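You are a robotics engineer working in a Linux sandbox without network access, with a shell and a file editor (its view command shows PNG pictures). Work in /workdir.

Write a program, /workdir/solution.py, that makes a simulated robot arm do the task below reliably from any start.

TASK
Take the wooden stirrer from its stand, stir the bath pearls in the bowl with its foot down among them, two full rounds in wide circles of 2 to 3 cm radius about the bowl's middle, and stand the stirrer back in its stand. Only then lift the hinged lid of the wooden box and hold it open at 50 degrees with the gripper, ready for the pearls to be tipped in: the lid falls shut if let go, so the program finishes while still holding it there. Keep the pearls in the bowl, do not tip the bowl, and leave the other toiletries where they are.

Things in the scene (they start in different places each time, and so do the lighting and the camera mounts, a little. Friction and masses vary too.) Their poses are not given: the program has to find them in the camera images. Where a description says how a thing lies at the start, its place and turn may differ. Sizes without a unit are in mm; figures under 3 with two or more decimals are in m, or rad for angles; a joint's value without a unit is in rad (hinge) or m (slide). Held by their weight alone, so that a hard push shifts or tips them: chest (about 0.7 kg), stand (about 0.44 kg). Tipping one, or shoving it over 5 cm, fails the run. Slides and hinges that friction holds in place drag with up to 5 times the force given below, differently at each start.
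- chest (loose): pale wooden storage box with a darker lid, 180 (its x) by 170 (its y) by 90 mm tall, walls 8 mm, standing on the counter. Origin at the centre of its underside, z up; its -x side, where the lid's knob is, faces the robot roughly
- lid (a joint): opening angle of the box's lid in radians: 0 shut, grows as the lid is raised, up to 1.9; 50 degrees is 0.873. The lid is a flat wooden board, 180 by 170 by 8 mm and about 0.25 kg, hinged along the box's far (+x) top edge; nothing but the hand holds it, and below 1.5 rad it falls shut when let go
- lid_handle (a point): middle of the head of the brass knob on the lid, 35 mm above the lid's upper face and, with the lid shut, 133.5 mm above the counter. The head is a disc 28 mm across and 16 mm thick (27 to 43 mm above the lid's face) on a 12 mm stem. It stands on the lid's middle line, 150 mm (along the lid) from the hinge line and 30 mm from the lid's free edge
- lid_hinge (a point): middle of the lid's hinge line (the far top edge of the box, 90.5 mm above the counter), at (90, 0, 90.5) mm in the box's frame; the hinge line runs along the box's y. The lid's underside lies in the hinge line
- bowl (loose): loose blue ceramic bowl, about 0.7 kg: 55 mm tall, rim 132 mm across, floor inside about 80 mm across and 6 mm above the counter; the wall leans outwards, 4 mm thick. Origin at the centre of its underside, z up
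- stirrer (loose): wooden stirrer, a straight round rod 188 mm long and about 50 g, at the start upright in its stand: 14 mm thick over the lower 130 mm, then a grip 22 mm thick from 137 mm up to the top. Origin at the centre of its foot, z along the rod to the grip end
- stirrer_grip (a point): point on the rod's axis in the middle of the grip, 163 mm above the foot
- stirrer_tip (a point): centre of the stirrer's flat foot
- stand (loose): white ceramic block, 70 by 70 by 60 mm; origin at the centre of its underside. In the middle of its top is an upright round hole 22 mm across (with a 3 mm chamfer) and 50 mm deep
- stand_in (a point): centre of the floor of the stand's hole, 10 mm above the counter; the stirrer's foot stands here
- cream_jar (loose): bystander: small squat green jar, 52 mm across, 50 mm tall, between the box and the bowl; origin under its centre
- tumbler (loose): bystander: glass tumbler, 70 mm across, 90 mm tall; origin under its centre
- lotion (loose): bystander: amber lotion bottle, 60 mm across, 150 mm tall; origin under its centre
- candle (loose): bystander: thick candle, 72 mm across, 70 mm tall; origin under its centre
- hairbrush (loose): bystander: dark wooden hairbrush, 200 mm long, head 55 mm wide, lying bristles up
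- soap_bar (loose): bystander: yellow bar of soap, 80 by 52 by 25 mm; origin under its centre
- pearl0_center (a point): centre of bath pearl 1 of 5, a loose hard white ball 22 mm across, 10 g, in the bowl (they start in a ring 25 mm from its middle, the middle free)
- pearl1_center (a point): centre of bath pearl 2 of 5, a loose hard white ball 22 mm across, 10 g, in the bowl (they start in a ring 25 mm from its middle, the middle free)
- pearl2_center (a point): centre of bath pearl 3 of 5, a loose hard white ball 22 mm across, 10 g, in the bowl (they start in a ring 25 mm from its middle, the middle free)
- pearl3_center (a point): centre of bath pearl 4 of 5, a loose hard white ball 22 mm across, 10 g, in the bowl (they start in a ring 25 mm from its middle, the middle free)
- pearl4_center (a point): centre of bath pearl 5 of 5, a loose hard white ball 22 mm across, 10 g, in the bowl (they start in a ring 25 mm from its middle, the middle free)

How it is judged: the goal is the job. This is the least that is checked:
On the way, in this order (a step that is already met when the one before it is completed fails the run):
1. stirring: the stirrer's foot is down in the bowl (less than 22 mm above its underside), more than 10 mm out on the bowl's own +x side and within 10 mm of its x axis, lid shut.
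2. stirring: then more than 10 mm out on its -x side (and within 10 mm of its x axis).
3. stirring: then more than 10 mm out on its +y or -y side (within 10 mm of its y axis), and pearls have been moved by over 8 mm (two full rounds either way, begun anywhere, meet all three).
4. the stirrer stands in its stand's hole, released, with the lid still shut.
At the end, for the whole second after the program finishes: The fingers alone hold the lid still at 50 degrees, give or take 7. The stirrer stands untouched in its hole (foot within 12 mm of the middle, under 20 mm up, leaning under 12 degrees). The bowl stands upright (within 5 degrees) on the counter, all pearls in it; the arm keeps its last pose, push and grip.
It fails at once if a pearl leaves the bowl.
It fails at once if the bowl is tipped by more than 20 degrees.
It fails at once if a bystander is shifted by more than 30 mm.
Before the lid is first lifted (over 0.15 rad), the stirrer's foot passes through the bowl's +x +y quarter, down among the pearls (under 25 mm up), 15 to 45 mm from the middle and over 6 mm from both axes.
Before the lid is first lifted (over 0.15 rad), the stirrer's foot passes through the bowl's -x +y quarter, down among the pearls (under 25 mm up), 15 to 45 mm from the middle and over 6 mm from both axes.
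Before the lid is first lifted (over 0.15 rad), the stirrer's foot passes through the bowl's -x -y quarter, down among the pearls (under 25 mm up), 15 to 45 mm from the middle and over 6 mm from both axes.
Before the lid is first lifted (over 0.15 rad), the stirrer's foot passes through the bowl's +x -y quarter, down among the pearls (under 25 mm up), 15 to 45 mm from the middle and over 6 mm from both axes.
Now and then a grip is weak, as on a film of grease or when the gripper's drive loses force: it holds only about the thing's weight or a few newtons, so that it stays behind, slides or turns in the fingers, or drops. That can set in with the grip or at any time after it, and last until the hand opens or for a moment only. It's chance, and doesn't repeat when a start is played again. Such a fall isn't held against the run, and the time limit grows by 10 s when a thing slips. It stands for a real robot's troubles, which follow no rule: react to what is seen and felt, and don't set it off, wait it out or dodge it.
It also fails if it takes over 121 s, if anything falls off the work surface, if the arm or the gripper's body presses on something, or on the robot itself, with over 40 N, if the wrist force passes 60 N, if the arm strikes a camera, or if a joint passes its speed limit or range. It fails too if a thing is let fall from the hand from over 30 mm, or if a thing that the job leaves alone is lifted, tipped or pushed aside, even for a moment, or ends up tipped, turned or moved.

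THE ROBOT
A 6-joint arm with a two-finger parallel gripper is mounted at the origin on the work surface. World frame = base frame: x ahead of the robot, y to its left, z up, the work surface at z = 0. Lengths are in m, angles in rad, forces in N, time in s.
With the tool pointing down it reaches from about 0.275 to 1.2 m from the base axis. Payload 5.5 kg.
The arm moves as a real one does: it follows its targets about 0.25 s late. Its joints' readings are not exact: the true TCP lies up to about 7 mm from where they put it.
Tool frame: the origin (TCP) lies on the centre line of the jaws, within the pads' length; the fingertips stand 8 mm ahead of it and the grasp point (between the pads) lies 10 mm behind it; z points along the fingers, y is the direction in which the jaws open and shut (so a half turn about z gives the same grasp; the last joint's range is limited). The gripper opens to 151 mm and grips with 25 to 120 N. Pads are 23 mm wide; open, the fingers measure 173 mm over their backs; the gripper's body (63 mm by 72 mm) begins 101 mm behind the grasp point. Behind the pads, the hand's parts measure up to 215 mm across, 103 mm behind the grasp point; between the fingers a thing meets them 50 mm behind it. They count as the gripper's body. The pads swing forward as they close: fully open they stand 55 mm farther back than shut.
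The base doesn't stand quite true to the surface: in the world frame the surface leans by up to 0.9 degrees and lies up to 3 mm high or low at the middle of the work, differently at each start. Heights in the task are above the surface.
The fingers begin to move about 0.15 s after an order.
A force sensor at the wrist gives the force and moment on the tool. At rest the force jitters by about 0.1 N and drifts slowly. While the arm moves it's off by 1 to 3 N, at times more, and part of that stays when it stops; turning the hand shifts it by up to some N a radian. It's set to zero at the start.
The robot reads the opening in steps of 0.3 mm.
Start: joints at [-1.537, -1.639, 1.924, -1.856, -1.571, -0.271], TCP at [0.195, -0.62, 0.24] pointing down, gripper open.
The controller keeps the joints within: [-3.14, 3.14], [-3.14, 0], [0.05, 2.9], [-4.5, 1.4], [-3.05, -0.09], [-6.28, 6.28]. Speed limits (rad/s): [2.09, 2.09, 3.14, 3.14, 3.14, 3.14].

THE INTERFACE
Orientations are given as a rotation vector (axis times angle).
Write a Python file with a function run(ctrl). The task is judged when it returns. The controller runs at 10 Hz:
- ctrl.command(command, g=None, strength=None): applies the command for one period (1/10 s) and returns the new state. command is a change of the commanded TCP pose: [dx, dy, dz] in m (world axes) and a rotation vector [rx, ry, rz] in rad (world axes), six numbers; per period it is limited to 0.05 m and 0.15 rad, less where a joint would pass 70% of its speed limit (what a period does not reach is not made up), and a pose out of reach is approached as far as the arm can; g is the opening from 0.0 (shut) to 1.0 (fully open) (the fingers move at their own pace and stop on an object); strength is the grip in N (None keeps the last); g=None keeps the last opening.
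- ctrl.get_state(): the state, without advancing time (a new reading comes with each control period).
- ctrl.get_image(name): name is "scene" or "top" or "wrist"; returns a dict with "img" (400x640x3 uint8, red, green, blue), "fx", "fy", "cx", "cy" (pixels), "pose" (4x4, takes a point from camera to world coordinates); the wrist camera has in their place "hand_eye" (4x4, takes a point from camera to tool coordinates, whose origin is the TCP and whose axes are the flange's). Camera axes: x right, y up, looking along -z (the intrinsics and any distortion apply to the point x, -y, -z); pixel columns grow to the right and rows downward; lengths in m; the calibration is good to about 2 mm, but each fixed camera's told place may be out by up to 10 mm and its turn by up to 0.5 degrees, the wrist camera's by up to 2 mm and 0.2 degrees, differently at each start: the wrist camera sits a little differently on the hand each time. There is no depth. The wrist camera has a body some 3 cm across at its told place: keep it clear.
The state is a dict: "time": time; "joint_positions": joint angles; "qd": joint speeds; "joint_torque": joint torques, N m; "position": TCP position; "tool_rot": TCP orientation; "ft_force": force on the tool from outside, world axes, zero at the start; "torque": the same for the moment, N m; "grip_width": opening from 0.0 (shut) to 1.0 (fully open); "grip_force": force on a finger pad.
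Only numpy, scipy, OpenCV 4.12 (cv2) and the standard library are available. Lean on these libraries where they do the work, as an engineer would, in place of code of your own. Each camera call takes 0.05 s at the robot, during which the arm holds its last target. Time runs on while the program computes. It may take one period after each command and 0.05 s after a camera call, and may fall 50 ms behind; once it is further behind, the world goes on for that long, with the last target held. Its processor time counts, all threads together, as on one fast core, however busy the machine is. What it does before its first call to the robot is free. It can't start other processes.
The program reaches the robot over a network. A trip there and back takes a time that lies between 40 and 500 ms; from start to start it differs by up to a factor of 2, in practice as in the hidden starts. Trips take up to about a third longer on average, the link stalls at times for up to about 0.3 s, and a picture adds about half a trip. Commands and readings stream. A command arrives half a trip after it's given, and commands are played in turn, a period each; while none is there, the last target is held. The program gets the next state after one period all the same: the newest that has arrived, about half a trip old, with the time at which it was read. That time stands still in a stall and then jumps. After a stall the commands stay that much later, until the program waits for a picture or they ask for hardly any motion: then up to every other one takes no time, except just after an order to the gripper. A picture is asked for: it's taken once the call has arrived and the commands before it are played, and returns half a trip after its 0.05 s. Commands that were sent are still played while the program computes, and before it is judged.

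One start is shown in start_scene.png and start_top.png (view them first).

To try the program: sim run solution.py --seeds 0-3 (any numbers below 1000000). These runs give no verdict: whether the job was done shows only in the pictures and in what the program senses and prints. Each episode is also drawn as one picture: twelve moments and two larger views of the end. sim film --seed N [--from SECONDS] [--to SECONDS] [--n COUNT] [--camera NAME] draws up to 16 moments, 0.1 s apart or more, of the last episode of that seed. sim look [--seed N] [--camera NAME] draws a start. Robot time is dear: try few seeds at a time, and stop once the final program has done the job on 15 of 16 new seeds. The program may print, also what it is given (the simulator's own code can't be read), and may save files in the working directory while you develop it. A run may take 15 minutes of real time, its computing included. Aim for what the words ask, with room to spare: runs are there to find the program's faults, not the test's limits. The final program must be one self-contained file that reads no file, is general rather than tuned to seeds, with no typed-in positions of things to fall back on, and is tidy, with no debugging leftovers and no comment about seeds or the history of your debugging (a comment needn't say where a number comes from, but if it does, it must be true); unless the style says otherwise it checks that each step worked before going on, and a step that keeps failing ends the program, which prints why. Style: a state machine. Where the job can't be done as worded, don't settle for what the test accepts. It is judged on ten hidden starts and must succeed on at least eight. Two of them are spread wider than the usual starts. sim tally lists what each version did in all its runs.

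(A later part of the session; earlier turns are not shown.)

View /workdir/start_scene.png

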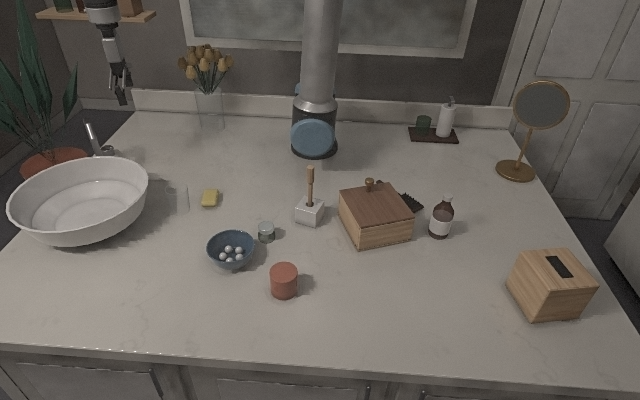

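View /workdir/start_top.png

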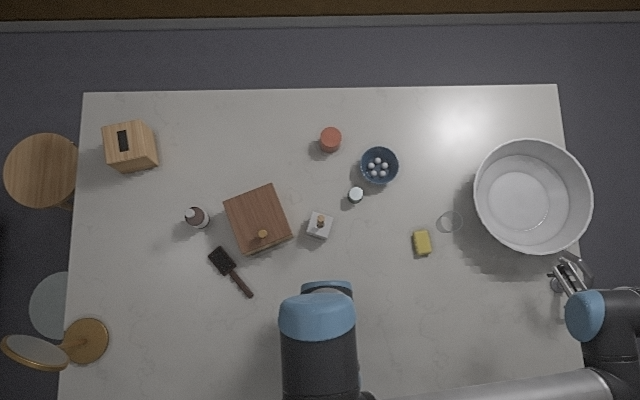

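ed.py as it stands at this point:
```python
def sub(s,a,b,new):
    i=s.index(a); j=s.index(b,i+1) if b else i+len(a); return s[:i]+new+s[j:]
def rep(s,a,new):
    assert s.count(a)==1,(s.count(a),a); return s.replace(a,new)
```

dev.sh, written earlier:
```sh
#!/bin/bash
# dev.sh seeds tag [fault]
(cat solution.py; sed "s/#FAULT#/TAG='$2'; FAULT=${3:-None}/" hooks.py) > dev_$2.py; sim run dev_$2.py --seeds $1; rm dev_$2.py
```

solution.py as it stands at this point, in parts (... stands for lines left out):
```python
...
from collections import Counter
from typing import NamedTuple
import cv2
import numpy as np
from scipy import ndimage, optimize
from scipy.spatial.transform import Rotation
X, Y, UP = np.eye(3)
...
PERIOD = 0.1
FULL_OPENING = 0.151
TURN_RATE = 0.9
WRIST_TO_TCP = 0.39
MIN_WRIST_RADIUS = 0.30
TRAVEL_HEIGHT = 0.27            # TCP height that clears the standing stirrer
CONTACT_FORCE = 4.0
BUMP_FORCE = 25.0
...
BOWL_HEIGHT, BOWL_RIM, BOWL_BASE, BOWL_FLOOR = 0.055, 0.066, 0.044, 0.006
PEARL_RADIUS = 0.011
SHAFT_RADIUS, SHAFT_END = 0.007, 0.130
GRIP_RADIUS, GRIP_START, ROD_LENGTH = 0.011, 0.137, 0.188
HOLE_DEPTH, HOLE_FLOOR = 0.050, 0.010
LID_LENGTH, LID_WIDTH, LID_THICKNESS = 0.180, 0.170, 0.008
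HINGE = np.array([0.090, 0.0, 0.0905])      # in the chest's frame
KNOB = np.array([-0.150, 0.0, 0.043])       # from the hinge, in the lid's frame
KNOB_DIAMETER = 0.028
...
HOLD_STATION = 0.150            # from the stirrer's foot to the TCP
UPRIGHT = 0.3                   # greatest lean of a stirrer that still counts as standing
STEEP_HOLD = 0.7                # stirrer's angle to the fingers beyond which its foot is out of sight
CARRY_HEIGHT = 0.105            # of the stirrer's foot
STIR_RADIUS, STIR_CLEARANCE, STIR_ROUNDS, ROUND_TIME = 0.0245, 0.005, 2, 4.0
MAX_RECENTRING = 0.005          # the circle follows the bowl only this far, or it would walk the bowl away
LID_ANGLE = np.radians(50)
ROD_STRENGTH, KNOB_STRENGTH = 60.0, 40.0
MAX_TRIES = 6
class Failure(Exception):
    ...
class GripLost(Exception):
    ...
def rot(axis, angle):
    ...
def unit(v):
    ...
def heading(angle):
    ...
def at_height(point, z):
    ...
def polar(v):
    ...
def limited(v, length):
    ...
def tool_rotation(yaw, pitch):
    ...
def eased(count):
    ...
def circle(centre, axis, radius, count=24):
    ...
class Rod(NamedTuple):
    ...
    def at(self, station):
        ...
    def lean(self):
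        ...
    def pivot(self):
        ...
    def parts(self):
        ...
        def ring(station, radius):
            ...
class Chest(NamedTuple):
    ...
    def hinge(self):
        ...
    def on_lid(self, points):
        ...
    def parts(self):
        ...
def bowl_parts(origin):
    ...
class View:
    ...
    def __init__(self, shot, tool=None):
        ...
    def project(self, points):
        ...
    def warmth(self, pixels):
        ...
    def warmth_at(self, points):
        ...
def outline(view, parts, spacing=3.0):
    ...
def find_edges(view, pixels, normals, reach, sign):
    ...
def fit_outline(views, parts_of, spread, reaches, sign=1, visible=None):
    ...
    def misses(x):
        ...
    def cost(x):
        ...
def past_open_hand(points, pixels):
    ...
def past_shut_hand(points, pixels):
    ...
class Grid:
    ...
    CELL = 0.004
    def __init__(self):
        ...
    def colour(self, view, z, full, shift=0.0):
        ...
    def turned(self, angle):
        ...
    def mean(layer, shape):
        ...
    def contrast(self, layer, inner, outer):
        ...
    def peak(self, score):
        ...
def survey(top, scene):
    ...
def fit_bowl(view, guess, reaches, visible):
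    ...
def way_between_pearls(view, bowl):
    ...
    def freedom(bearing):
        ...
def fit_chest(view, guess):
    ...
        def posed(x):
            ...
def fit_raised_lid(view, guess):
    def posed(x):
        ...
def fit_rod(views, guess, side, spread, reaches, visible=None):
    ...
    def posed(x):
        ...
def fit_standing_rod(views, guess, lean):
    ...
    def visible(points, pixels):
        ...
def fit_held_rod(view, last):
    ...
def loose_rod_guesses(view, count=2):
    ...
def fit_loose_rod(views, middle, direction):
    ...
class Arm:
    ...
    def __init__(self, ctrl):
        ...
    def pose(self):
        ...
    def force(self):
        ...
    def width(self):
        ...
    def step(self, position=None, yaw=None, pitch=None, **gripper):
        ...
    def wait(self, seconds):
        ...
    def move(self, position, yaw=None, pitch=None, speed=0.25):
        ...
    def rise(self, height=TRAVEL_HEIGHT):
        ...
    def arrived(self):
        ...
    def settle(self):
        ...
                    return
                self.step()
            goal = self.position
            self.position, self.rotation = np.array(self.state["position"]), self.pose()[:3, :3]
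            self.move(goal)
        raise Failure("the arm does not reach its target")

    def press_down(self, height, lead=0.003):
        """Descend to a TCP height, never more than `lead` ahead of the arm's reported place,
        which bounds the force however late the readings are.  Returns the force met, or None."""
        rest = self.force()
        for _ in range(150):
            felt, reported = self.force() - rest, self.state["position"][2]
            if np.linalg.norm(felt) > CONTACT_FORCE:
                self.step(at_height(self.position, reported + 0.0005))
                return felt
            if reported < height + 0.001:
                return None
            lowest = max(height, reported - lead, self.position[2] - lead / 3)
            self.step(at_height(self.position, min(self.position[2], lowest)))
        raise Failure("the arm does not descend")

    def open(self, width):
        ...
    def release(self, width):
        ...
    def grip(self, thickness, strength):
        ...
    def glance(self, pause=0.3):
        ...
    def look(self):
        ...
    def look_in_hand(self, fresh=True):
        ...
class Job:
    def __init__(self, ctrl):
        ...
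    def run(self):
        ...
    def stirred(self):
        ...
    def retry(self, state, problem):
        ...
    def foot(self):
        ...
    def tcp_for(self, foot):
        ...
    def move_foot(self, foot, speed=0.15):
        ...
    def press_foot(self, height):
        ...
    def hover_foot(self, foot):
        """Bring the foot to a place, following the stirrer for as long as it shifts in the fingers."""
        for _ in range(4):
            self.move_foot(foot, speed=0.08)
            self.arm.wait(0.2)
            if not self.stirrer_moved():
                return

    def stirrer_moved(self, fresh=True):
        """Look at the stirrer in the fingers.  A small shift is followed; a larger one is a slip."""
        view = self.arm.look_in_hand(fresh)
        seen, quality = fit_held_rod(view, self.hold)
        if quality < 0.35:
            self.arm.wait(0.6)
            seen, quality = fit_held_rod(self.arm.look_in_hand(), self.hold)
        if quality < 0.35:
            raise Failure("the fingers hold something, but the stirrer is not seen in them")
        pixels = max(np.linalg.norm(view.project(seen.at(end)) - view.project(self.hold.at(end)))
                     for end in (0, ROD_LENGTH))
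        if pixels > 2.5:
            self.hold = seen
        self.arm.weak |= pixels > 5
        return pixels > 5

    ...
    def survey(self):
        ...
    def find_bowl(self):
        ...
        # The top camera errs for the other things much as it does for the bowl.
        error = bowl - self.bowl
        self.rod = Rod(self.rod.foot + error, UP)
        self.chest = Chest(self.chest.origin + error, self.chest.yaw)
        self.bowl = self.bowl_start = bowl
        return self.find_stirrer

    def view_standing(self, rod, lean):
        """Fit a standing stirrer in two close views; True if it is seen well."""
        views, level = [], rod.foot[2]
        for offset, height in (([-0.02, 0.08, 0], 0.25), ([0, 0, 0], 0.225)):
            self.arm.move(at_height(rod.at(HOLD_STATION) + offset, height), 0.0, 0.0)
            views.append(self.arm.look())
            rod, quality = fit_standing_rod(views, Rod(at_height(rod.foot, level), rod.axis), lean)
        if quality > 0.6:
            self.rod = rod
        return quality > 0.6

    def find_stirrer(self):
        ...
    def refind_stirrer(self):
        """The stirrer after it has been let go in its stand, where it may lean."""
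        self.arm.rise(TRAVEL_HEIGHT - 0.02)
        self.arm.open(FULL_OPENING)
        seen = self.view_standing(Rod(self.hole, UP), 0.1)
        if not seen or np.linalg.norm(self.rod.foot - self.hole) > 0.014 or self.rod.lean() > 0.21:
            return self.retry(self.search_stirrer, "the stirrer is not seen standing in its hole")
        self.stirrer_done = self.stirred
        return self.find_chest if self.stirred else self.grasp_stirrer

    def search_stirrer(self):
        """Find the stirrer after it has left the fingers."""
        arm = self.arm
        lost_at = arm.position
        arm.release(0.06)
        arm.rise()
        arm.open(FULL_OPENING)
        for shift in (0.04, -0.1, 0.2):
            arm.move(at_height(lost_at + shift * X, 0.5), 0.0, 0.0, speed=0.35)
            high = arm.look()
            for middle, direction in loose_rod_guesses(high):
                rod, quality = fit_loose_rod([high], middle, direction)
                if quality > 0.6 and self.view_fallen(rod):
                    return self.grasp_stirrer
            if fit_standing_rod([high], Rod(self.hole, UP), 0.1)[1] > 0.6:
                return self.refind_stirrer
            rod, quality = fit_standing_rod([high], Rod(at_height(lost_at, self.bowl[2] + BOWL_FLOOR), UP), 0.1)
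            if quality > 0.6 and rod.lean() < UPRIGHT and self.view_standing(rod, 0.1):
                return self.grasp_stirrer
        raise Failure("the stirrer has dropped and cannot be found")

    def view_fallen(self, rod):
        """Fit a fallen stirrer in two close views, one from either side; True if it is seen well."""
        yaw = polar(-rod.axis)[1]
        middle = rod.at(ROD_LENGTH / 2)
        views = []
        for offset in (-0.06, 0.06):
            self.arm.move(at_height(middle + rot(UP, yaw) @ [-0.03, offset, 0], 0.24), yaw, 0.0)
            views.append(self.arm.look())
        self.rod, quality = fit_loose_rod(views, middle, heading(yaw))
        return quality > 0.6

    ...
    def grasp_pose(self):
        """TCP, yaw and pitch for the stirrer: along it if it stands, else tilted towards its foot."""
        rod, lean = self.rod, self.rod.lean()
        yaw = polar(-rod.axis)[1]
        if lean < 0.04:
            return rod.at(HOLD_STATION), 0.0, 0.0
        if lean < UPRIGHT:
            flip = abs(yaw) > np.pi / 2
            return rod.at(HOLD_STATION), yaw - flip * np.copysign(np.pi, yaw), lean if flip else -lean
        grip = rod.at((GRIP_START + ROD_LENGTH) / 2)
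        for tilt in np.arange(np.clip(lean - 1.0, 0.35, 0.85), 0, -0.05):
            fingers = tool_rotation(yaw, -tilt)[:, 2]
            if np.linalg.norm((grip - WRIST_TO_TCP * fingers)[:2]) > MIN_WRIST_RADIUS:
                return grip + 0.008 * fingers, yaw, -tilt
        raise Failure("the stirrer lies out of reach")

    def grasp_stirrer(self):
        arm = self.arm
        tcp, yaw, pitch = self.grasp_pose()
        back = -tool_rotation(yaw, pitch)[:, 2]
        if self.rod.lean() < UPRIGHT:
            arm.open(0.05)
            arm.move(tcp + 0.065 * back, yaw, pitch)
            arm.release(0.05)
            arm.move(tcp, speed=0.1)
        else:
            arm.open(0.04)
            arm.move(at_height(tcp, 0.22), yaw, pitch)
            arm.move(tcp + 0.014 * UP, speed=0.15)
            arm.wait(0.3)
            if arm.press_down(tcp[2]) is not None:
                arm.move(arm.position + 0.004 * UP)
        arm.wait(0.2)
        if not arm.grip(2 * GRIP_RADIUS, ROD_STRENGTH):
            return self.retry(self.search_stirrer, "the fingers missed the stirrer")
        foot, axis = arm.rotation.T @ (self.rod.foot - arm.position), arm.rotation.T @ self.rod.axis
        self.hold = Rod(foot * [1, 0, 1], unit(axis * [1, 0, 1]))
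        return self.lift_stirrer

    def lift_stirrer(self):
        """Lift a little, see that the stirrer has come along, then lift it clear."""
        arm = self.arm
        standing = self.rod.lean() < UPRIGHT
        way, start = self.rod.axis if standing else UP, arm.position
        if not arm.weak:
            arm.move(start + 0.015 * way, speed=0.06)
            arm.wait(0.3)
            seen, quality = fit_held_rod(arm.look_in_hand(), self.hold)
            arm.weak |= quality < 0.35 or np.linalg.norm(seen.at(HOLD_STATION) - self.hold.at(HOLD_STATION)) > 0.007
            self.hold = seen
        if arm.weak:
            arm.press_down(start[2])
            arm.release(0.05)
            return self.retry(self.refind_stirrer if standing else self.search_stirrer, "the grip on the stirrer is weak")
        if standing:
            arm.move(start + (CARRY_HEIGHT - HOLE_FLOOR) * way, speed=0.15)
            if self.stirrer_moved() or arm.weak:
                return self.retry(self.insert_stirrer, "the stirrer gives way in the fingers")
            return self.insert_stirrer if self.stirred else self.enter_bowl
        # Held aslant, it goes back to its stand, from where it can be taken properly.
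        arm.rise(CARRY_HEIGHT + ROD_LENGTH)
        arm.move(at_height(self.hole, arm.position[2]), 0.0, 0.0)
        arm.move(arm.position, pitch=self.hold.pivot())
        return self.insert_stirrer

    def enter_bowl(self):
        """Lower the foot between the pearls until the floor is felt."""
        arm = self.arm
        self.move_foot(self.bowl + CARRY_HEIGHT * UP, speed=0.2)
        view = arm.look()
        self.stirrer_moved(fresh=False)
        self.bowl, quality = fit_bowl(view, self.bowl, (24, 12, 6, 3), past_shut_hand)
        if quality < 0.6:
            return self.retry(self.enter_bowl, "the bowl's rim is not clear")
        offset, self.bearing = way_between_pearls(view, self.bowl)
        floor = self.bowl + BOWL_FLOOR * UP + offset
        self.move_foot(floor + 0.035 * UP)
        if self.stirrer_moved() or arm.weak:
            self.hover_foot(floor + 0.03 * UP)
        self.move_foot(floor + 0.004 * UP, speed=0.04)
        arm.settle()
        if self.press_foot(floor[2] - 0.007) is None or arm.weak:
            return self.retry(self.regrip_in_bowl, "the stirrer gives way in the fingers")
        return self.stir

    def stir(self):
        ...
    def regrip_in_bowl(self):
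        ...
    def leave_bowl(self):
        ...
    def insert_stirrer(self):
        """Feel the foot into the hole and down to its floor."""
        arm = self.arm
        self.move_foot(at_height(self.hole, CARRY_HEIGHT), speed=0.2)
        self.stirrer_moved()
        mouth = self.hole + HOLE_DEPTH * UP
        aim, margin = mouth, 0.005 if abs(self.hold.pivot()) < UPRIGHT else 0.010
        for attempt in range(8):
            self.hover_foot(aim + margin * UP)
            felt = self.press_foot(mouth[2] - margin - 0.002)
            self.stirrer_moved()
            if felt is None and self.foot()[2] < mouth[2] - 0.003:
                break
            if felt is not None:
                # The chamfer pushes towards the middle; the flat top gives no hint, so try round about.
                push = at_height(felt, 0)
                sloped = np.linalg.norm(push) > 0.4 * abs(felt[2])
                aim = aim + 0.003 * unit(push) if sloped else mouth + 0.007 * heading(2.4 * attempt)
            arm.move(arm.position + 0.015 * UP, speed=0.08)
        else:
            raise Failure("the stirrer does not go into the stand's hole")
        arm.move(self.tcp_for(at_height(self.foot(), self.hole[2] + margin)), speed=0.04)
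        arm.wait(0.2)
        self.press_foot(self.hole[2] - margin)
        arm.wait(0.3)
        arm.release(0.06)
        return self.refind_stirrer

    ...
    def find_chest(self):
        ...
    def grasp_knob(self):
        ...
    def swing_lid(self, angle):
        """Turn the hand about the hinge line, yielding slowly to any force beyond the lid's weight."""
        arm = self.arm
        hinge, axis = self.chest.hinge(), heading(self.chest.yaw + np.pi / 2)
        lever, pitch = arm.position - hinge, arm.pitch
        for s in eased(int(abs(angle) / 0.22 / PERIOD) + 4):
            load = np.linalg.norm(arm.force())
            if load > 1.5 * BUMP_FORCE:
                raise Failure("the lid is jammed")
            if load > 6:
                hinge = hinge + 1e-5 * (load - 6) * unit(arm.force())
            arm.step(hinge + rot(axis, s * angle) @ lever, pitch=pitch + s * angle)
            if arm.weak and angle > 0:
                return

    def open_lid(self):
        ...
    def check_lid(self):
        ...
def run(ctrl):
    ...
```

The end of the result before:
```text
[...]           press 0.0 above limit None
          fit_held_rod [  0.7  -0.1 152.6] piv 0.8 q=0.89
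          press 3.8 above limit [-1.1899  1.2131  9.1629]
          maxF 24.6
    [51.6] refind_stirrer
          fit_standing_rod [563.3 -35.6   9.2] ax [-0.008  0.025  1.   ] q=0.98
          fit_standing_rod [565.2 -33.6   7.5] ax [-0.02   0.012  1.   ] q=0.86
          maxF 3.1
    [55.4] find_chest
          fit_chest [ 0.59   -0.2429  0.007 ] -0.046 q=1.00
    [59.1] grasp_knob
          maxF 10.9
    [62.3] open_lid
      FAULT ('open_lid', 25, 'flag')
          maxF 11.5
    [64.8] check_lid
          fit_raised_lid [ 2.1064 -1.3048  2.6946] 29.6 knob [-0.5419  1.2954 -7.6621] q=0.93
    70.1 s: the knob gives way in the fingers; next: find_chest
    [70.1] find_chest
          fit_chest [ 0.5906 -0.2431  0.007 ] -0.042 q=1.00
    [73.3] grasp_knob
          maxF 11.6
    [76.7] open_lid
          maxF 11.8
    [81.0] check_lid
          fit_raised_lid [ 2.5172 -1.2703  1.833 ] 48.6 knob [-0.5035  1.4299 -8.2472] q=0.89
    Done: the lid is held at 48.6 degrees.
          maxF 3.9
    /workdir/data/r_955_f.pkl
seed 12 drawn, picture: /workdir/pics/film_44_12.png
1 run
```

```bash
cd /workdir; sim film --seed 11 --from 59 --to 65.5 --n 12; sim film --seed 11 --from 13 --to 14.5 --n 16 --camera wrist
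```

View /workdir/pics/film_42_11.png

```text
picture: /workdir/pics/part_4_11.png
picture: /workdir/pics/part_5_11.png
```

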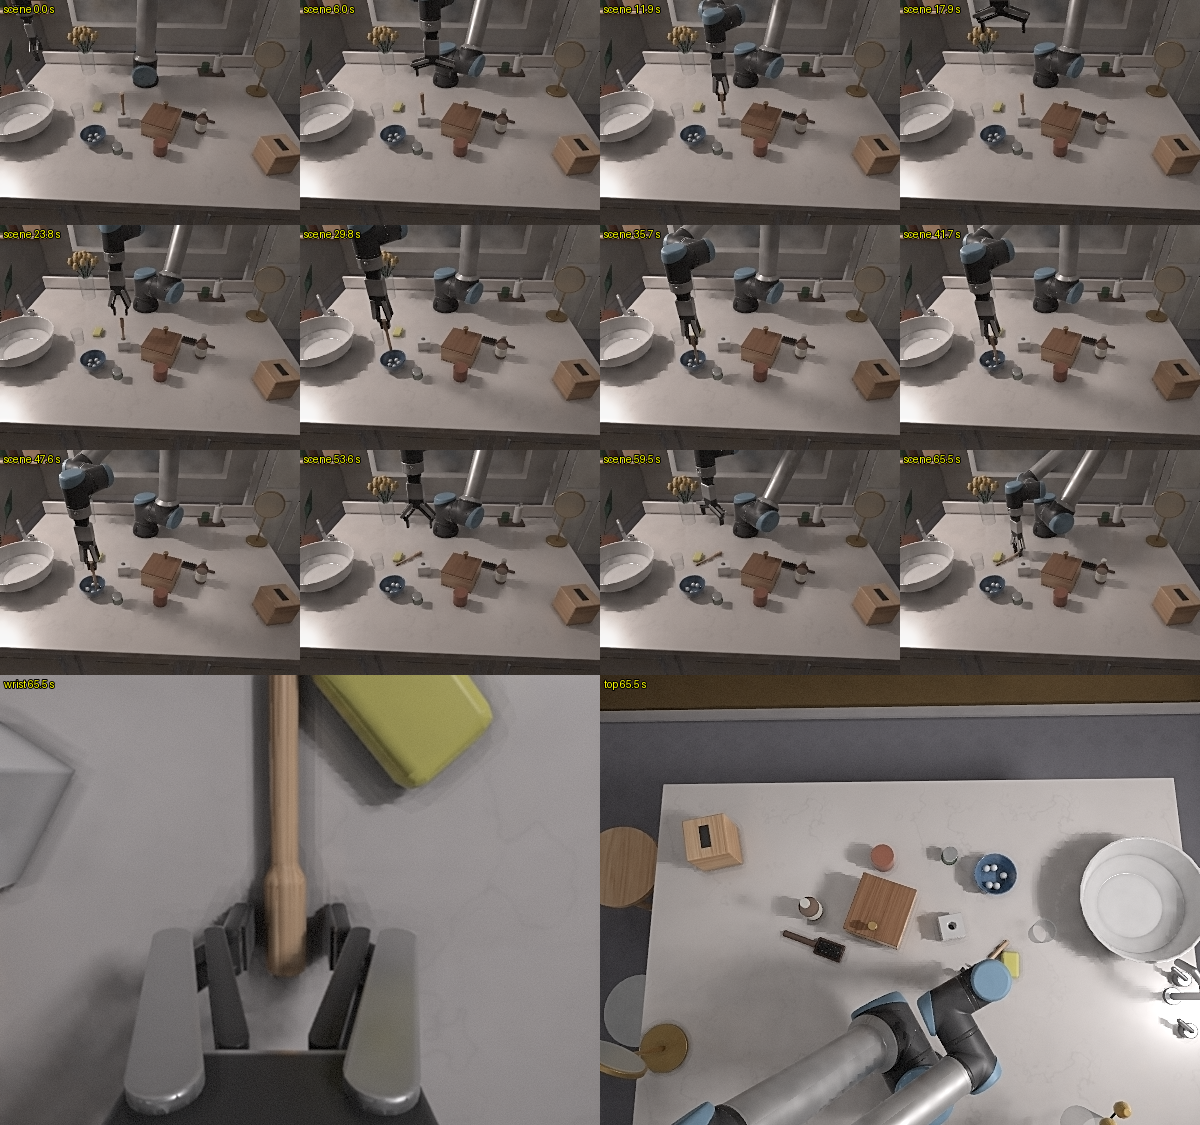

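```bash
cd /workdir; python3 - <<'E'
from ed import *
s=open('solution.py').read()
s=sub(s,"    def press_down(","        rest = self.force()",'''    def press_down(self, height):
        """Descend to a TCP height, only ever a little ahead of the arm's reported place, which
        bounds the force however late the readings are.  Returns the force met, or None."""
        lead = 0.003 * min(1, polar(self.position)[0] / 0.55) ** 2      # the arm is stiffer near its base
''')
s=sub(s,"    def stirrer_moved(","        view = self.arm.look_in_hand(fresh)",'''    def stirrer_moved(self, fresh=True, tolerance=5):
        """Look at the stirrer in the fingers.  A shift is followed; over `tolerance` pixels it is a slip."""
''')
s=rep(s,"        self.arm.weak |= pixels > 5\n        return pixels > 5","        self.arm.weak |= pixels > tolerance\n        return pixels > tolerance")
s=rep(s,'''            if self.stirrer_moved() or arm.weak:
                return self.retry(self.insert_stirrer''','''            if self.stirrer_moved(tolerance=8) or arm.weak:     # its foot shows only now
                return self.retry(self.insert_stirrer''')
s=rep(s,"self.press_foot(self.hole[2] - margin)","self.press_foot(self.hole[2] - 0.008)")
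s=sub(s,"    def view_standing(","            self.arm.move(at_height(rod.at",'''    def view_standing(self, rod, lean, count=2):
        """Fit a standing stirrer in close views; True if it is seen well."""
        views, level = [], rod.foot[2]
        for offset, height in (([-0.02, 0.08, 0], 0.25), ([0, 0, 0], 0.225))[:count]:
''')
s=rep(s,"self.view_standing(Rod(self.hole, UP), 0.1)","self.view_standing(Rod(self.hole, UP), 0.1, count=1 if self.stirred else 2)")
s=rep(s,"if not seen or np.linalg.norm(self.rod.foot - self.hole) > 0.014 or self.rod.lean() > 0.21:","off = self.rod.at(HOLE_DEPTH) - self.hole - HOLE_DEPTH * UP\n        if not seen or polar(off)[0] > 0.01 or abs(off[2]) > 0.015 or self.rod.lean() > 0.21:")
s=sub(s,"            for middle, direction in loose_rod_guesses(high):","            rod, quality = fit_standing_rod([high], Rod(at_h",'''            rod, quality = fit_standing_rod([high], Rod(self.hole, UP), 0.1)
            if quality > 0.8 and rod.lean() < UPRIGHT:
                return self.refind_stirrer
            for middle, direction in loose_rod_guesses(high):
                rod, quality = fit_loose_rod([high], middle, direction)
                if quality > 0.65 and self.view_fallen(rod):
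                    return self.grasp_stirrer
''')
s=rep(s,"heading(yaw))\n        return quality > 0.6","heading(yaw))\n        return quality > 0.7")
s=rep(s,"abs(angle) / 0.22","abs(angle) / 0.25")
s=rep(s,'''                return grip + 0.008 * fingers, yaw, -tilt''','''                return grip + 0.004 * fingers, yaw, -tilt''')
s=rep(s,"arm.move(tcp + 0.014 * UP, speed=0.15)","arm.move(tcp + 0.012 * UP, speed=0.15)")
open('solution.py','w').write(s)
h=open('hooks.py').read()
h=h.replace("> 119.5","> 129")
open('hooks.py','w').write(h)
E
./dev.sh 13 c "('enter_bowl',22,30,6)" > o1 & ./dev.sh 11 d "('insert_stirrer',9,30,6)" > o2 & ./dev.sh 14 e "('leave_bowl',3,24,3)" >o3 & ./dev.sh 15 f "('stir',50,'flag')" >o4 ; wait; cat o1 o2 o3 o4 | grep -v fit_bowl
```

```text
seed 13: ran (130.63 s, 1.07 s of it while the program computed)
  peaks (forces smoothed over 0.04 s; joint_speed as a share of its limit): {'wrist_N': 19.6, 'joint_speed': 0.53}
  printed:
    [0.0] survey
    [1.3] find_bowl
          maxF 3.9
    [5.2] find_stirrer
          fit_standing_rod [454.8 -43.9   6.2] ax [0.003 0.002 1.   ] q=0.97
          fit_standing_rod [456.  -41.6  12.2] ax [0.006 0.001 1.   ] q=0.93
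    [9.1] grasp_stirrer
          maxF 7.1
    [12.5] lift_stirrer
          fit_held_rod [ -4.2   1.5 152.2] piv -1.5 q=0.78
          press 3.7 above limit [-0.4178  0.5967  5.3109]
    18.7 s: the grip on the stirrer is weak; next: refind_stirrer
          maxF 18.8
    [18.7] refind_stirrer
          fit_standing_rod [453.6 -47.1   8.9] ax [0.015 0.013 1.   ] q=1.00
          fit_standing_rod [455.  -44.2  12.5] ax [0.014 0.004 1.   ] q=0.98
          maxF 3.1
    [23.1] grasp_stirrer
          maxF 8.9
    [26.2] lift_stirrer
          fit_held_rod [ -4.6   0.5 149.6] piv -1.7 q=0.84
          fit_held_rod [ -1.1   1.1 151.8] piv -0.3 q=0.92
          maxF 9.4
    [28.2] enter_bowl
      FAULT ('enter_bowl', 22, 30, 6)
          fit_held_rod [ -0.7   0.6 156.1] piv 0.0 q=0.99
          way_between_pearls (array([3., 0., 0.]), 80)
          fit_held_rod [ 11.    6.5 157.8] piv 4.5 q=0.14
    32.7 s: the stirrer slipped out of the fingers; next: search_stirrer
    [32.7] search_stirrer
          fit_standing_rod [456.4 -41.5  12.2] ax [0. 0. 1.] q=0.00
          loose_rod_guesses [(array([0.606, 0.084, 0.025]), array([0., 1., 0.])), (array([0.382, 0.248, 0.025]), array([0.809 , 0.5878, 0.    ]))]
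          fit_loose_rod [609.  172.2  38.7] ax [-0.078 -0.964 -0.256] q=1.00
          fit_loose_rod [618.1 176.8  71.7] ax [-0.086 -0.944 -0.317] q=1.00
    [41.5] grasp_stirrer
          press 0.0 above limit None
          maxF 8.7
    [49.1] lift_stirrer
          fit_held_rod [135.3   0.9  75.3] piv 59.8 q=0.74
          maxF 5.4
    [55.2] insert_stirrer
          fit_held_rod [135.7   1.3  75.7] piv 59.8 q=0.71
          fit_held_rod [138.2   1.2  77.1] piv 59.8 q=0.81
          fit_held_rod [138.2   1.2  77.1] piv 59.8 q=0.81
          press 0.0 above limit None
          fit_held_rod [138.    1.2  77.1] piv 59.8 q=0.77
          press 11.5 above limit [0.7174 0.0806 5.5789]
          maxF 19.6
    [70.8] refind_stirrer
          fit_standing_rod [450.  -45.7   7.5] ax [0.011 0.013 1.   ] q=1.00
          fit_standing_rod [452.  -41.6  12.5] ax [0.012 0.002 1.   ] q=0.92
    [75.4] grasp_stirrer
          maxF 7.4
    [78.6] lift_stirrer
          fit_held_rod [  0.6   1.1 149.4] piv 0.3 q=0.75
          fit_held_rod [ -0.9   1.  149.5] piv -0.2 q=0.83
          maxF 7.7
    [80.6] enter_bowl
          fit_held_rod [ -0.8   1.1 149.3] piv -0.1 q=0.84
          way_between_pearls (array([16.,  7.,  0.]), 12)
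          fit_held_rod [ -0.3   1.3 149.5] piv 0.1 q=0.91
          press 9.7 above limit [-0.467  -0.5233  7.3839]
          maxF 11.1
    [87.7] stir
          fit_held_rod [ -0.3   0.7 149.2] piv -0.0 q=0.86
          fit_held_rod [ -0.4   1.1 149.4] piv 0.0 q=0.87
          fit_held_rod [ -1.8   1.6 149.1] piv -0.5 q=0.88
          fit_held_rod [ -0.3   0.7 150. ] piv 0.1 q=0.85
          fit_held_rod [ -0.5   0.6 150. ] piv 0.1 q=0.83
          fit_held_rod [ -3.8   1.2 148.4] piv -1.2 q=0.84
          maxF 18.0
    [102.0] leave_bowl
          fit_held_rod [ -1.1   1.3 149.5] piv -0.2 q=0.87
    [104.0] insert_stirrer
          fit_held_rod [ -1.2   1.1 149.8] piv -0.1 q=0.83
          fit_held_rod [ -1.    1.  149.8] piv -0.1 q=0.84
          press 0.0 above limit None
          fit_held_rod [ -1.8   1.  149.5] piv -0.4 q=0.84
          press 10.4 above limit [0.3887 0.9315 4.0287]
          maxF 13.4
    [116.1] refind_stirrer
          fit_standing_rod [454.4 -45.4   7.6] ax [0.024 0.012 1.   ] q=1.00
    [118.4] find_chest
          fit_chest [ 0.4912 -0.2461  0.0027] -0.136 q=1.00
    [120.9] grasp_knob
          maxF 9.7
    [124.1] open_lid
          maxF 10.0
    [127.9] check_lid
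          fit_raised_lid [-0.0156 -1.8945  0.2946] 49.8 knob [-0.0712  1.793  -8.6602] q=0.95
    Done: the lid is held at 49.8 degrees.
    /workdir/data/r_460_c.pkl
seed 13 drawn, picture: /workdir/pics/film_47_13.png
1 run
seed 11: ran (89.61 s, 1.34 s of it while the program computed)
  peaks (forces smoothed over 0.04 s; joint_speed as a share of its limit): {'wrist_N': 32.7, 'joint_speed': 0.4}
  printed:
    [0.0] survey
    [1.1] find_bowl
          maxF 5.5
    [4.4] find_stirrer
          fit_standing_rod [ 449.8 -102.7    2.4] ax [-0.002  0.008  1.   ] q=1.00
          fit_standing_rod [ 451.  -102.2    6.5] ax [-0.002  0.013  1.   ] q=0.99
    [7.9] grasp_stirrer
          maxF 8.3
    [10.8] lift_stirrer
          fit_held_rod [ -1.6   1.2 149.5] piv -0.6 q=0.87
          fit_held_rod [  1.2   1.8 151. ] piv 0.6 q=0.86
          maxF 8.6
    [12.7] enter_bowl
          fit_held_rod [  1.3   1.8 151.6] piv 0.7 q=0.85
          way_between_pearls (array([2., 0., 0.]), 60)
          fit_held_rod [  1.2   1.8 151.8] piv 0.7 q=0.93
          press 7.0 above limit [-0.2095  0.662   4.7743]
          maxF 8.2
    [19.3] stir
          fit_held_rod [  2.6   1.  151.5] piv 1.2 q=0.88
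          fit_held_rod [ -0.1   1.3 151.2] piv 0.1 q=0.93
          fit_held_rod [  1.4   1.1 151.8] piv 0.8 q=0.86
          fit_held_rod [  2.2   1.3 151.6] piv 1.0 q=0.92
          fit_held_rod [ -0.3   1.3 151.1] piv 0.1 q=0.82
          fit_held_rod [  1.    1.5 151.9] piv 0.6 q=0.90
          maxF 16.9
    [33.7] leave_bowl
          fit_held_rod [  1.    1.6 151.7] piv 0.6 q=0.92
    [35.6] insert_stirrer
      FAULT ('insert_stirrer', 9, 30, 6)
          fit_held_rod [ -2.8   0.5 150.6] piv -1.0 q=0.12
    37.9 s: the stirrer slipped out of the fingers; next: search_stirrer
    [37.9] search_stirrer
          fit_standing_rod [ 450.9 -101.6    6.5] ax [0. 0. 1.] q=0.00
          loose_rod_guesses [(array([ 0.362, -0.196,  0.025]), array([-0.5  ,  0.866,  0.   ])), (array([0.586, 0.104, 0.025]), array([0.309 , 0.9511, 0.    ]))]
          fit_loose_rod [ 412.9 -282.    45.5] ax [-0.514  0.818 -0.259] q=1.00
          fit_loose_rod [ 405.  -289.4    6.3] ax [-0.451  0.892  0.018] q=1.00
          maxF 3.6
    [46.4] grasp_stirrer
          press 3.6 above limit [-1.4049  1.3261  3.7787]
          maxF 32.7
    [55.1] lift_stirrer
          fit_held_rod [158.1  -0.4  39.5] piv 77.3 q=0.84
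    [60.9] insert_stirrer
          fit_held_rod [157.9  -0.6  39.4] piv 77.3 q=0.82
          fit_held_rod [157.9  -0.4  39.4] piv 77.3 q=0.83
          press 0.0 above limit None
          fit_held_rod [157.9  -0.3  39.4] piv 77.3 q=0.82
          press 15.1 above limit [-0.5799  0.3421  4.3728]
          maxF 15.7
    [72.5] refind_stirrer
          fit_standing_rod [ 448.1 -105.6    4. ] ax [-0.014  0.021  1.   ] q=1.00
    [76.2] find_chest
          fit_chest [ 0.5     0.1164 -0.003 ] -0.346 q=1.00
    [78.5] grasp_knob
          maxF 12.8
    [81.6] open_lid
          maxF 12.3
    [85.4] check_lid
          fit_raised_lid [ 7.2812 -4.6526  5.104 ] 46.8 knob [ -0.3826   1.7243 -10.1739] q=0.95
    87.1 s: the lid stood at 47 degrees; next: check_lid
          maxF 5.9
    [87.1] check_lid
          fit_raised_lid [ 8.7958 -5.241   5.1275] 49.5 knob [ -0.2676   1.7326 -10.2411] q=0.95
    Done: the lid is held at 49.5 degrees.
          maxF 6.7
    /workdir/data/r_286_d.pkl
seed 11 drawn, picture: /workdir/pics/film_45_11.png
1 run
seed 14: ran (66.27 s, 1.46 s of it while the program computed)
  peaks (forces smoothed over 0.04 s; joint_speed as a share of its limit): {'wrist_N': 22.61, 'joint_speed': 0.61}
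  printed:
    [0.0] survey
    [1.1] find_bowl
          maxF 3.3
    [4.9] find_stirrer
          fit_standing_rod [577.3 105.8   5.6] ax [-0.002  0.003  1.   ] q=0.65
          fit_standing_rod [578.6 108.   13.5] ax [0.002 0.006 1.   ] q=0.73
    [8.5] grasp_stirrer
          maxF 6.9
    [11.8] lift_stirrer
          fit_held_rod [ -2.9   0.7 150.3] piv -1.0 q=0.69
          fit_held_rod [  0.9   1.2 152.5] piv 0.6 q=0.68
          maxF 7.0
    [13.8] enter_bowl
          fit_held_rod [  1.6   1.  152.6] piv 1.0 q=0.84
          way_between_pearls (array([2., 1., 0.]), 64)
          fit_held_rod [  1.4   1.1 152.6] piv 0.9 q=0.86
          press 7.9 above limit [-1.1946 -0.4326  8.9208]
          maxF 14.1
    [20.1] stir
          fit_held_rod [  2.3   1.1 152.7] piv 1.2 q=0.92
          fit_held_rod [  0.5   0.9 153. ] piv 0.5 q=0.89
          fit_held_rod [  0.3   1.2 153.3] piv 0.5 q=0.91
          fit_held_rod [  2.    1.  152.8] piv 1.1 q=0.95
          fit_held_rod [ -0.1   0.9 152.8] piv 0.3 q=0.88
          fit_held_rod [ -2.4   0.9 152.5] piv -0.5 q=0.93
          maxF 22.9
    [34.3] leave_bowl
      FAULT ('leave_bowl', 3, 24, 3)
          fit_held_rod [  0.7   0.7 171.3] piv 1.4 q=0.87
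    35.1 s: the stirrer stays behind in the bowl; next: regrip_in_bowl
    [35.1] regrip_in_bowl
          fit_held_rod [  0.2   0.6 177.3] piv 2.3 q=0.89
          fit_held_rod [ -0.2   0.6 176.5] piv 2.0 q=0.95
          press 19.5 above limit [-0.135  -0.5003  9.5412]
          fit_held_rod [ -2.8   0.6 168.9] piv 0.8 q=0.77
          maxF 21.0
    [38.7] leave_bowl
          fit_held_rod [ -0.8   0.5 174.2] piv 2.4 q=0.87
          maxF 5.3
    [41.0] insert_stirrer
          fit_held_rod [ -0.1   0.4 174.4] piv 2.6 q=0.78
          fit_held_rod [  0.5   0.5 174.6] piv 2.8 q=0.75
          press 0.0 above limit None
          fit_held_rod [  0.1   0.4 174.4] piv 2.7 q=0.79
          press 2.0 above limit [-0.4908  0.355   9.6077]
          maxF 13.8
    [51.5] refind_stirrer
          fit_standing_rod [572.4  97.8   9.5] ax [0.039 0.057 0.998] q=0.63
          maxF 3.0
    [53.5] find_chest
          fit_chest [ 0.609  -0.2485  0.0049] 0.354 q=1.00
          maxF 3.8
    [56.9] grasp_knob
          maxF 8.7
    [59.9] open_lid
          maxF 9.0
    [63.8] check_lid
          fit_raised_lid [ 5.8334 -0.0686  4.0573] 47.2 knob [-1.4081  2.1968 -8.3678] q=0.95
    Done: the lid is held at 47.2 degrees.
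    /workdir/data/r_705_e.pkl
seed 14 drawn, picture: /workdir/pics/film_46_14.png
1 run
seed 15: ran (71.23 s, 0.61 s of it while the program computed)
  peaks (forces smoothed over 0.04 s; joint_speed as a share of its limit): {'wrist_N': 21.81, 'joint_speed': 0.38}
  printed:
    [0.0] survey
    [1.2] find_bowl
          maxF 4.4
    [3.9] find_stirrer
          fit_standing_rod [547.5 134.4   5. ] ax [ 0.003 -0.004  1.   ] q=1.00
          fit_standing_rod [548.2 136.1   8.3] ax [ 0.004 -0.009  1.   ] q=0.98
    [8.4] grasp_stirrer
          maxF 8.1
    [11.5] lift_stirrer
          fit_held_rod [ -1.3  -2.2 149.7] piv -0.4 q=0.77
          fit_held_rod [  0.7  -2.  151.1] piv 0.5 q=0.82
          maxF 8.2
    [13.5] enter_bowl
          fit_held_rod [  1.   -2.3 151. ] piv 0.6 q=0.94
          way_between_pearls (array([ 3., -1.,  0.]), 352)
          fit_held_rod [  0.8  -2.3 151.1] piv 0.5 q=0.87
          press 4.8 above limit [-0.1528 -0.0646  5.8095]
          maxF 10.3
    [21.3] stir
          fit_held_rod [ -1.6  -2.1 149.6] piv -0.4 q=0.86
          fit_held_rod [  0.7  -2.4 150.9] piv 0.5 q=0.78
      FAULT ('stir', 50, 'flag')
          fit_held_rod [  0.4  -2.1 150.9] piv 0.4 q=0.92
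    29.5 s: the stirrer gives way in the fingers; next: regrip_in_bowl
          maxF 19.8
    [29.5] regrip_in_bowl
          fit_held_rod [  0.5  -2.1 150.7] piv 0.4 q=0.93
          fit_held_rod [  0.5  -2.1 150.9] piv 0.4 q=0.94
          press 2.0 above limit [-0.1384  1.4104  8.1141]
          fit_held_rod [ -1.7  -2.4 147.2] piv -0.5 q=0.80
          maxF 15.9
    [33.6] stir
          fit_held_rod [  1.7  -2.1 148.9] piv 0.9 q=0.86
          fit_held_rod [  0.6  -2.3 148.8] piv 0.5 q=0.77
          fit_held_rod [ -1.5  -2.2 147.6] piv -0.4 q=0.86
          fit_held_rod [  1.8  -1.8 148.9] piv 0.9 q=0.87
          fit_held_rod [  1.9  -1.8 149.2] piv 1.0 q=0.84
          maxF 5.9
    [44.9] leave_bowl
          fit_held_rod [  1.4  -1.8 149.1] piv 0.8 q=0.81
    [46.9] insert_stirrer
          fit_held_rod [  0.6  -2.  149.3] piv 0.6 q=0.70
          fit_held_rod [  0.7  -1.9 149.4] piv 0.6 q=0.74
          press 0.0 above limit None
          fit_held_rod [  0.1  -1.9 149. ] piv 0.4 q=0.73
          press 11.1 above limit [-1.0931  0.2073  7.8855]
          maxF 23.2
    [57.2] refind_stirrer
          fit_standing_rod [546.2 133.9   5.2] ax [-0.003 -0.008  1.   ] q=1.00
    [60.0] find_chest
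          fit_chest [0.5435 0.346  0.0048] 0.315 q=1.00
    [61.7] grasp_knob
          maxF 12.0
    [64.8] open_lid
          maxF 12.8
    [68.6] check_lid
          fit_raised_lid [2.4524 3.4654 2.1992] 48.3 knob [-0.418  -2.3598 -8.3249] q=0.94
    Done: the lid is held at 48.3 degrees.
          maxF 3.4
    /workdir/data/r_252_f.pkl
seed 15 drawn, picture: /workdir/pics/film_48_15.png
1 run
```

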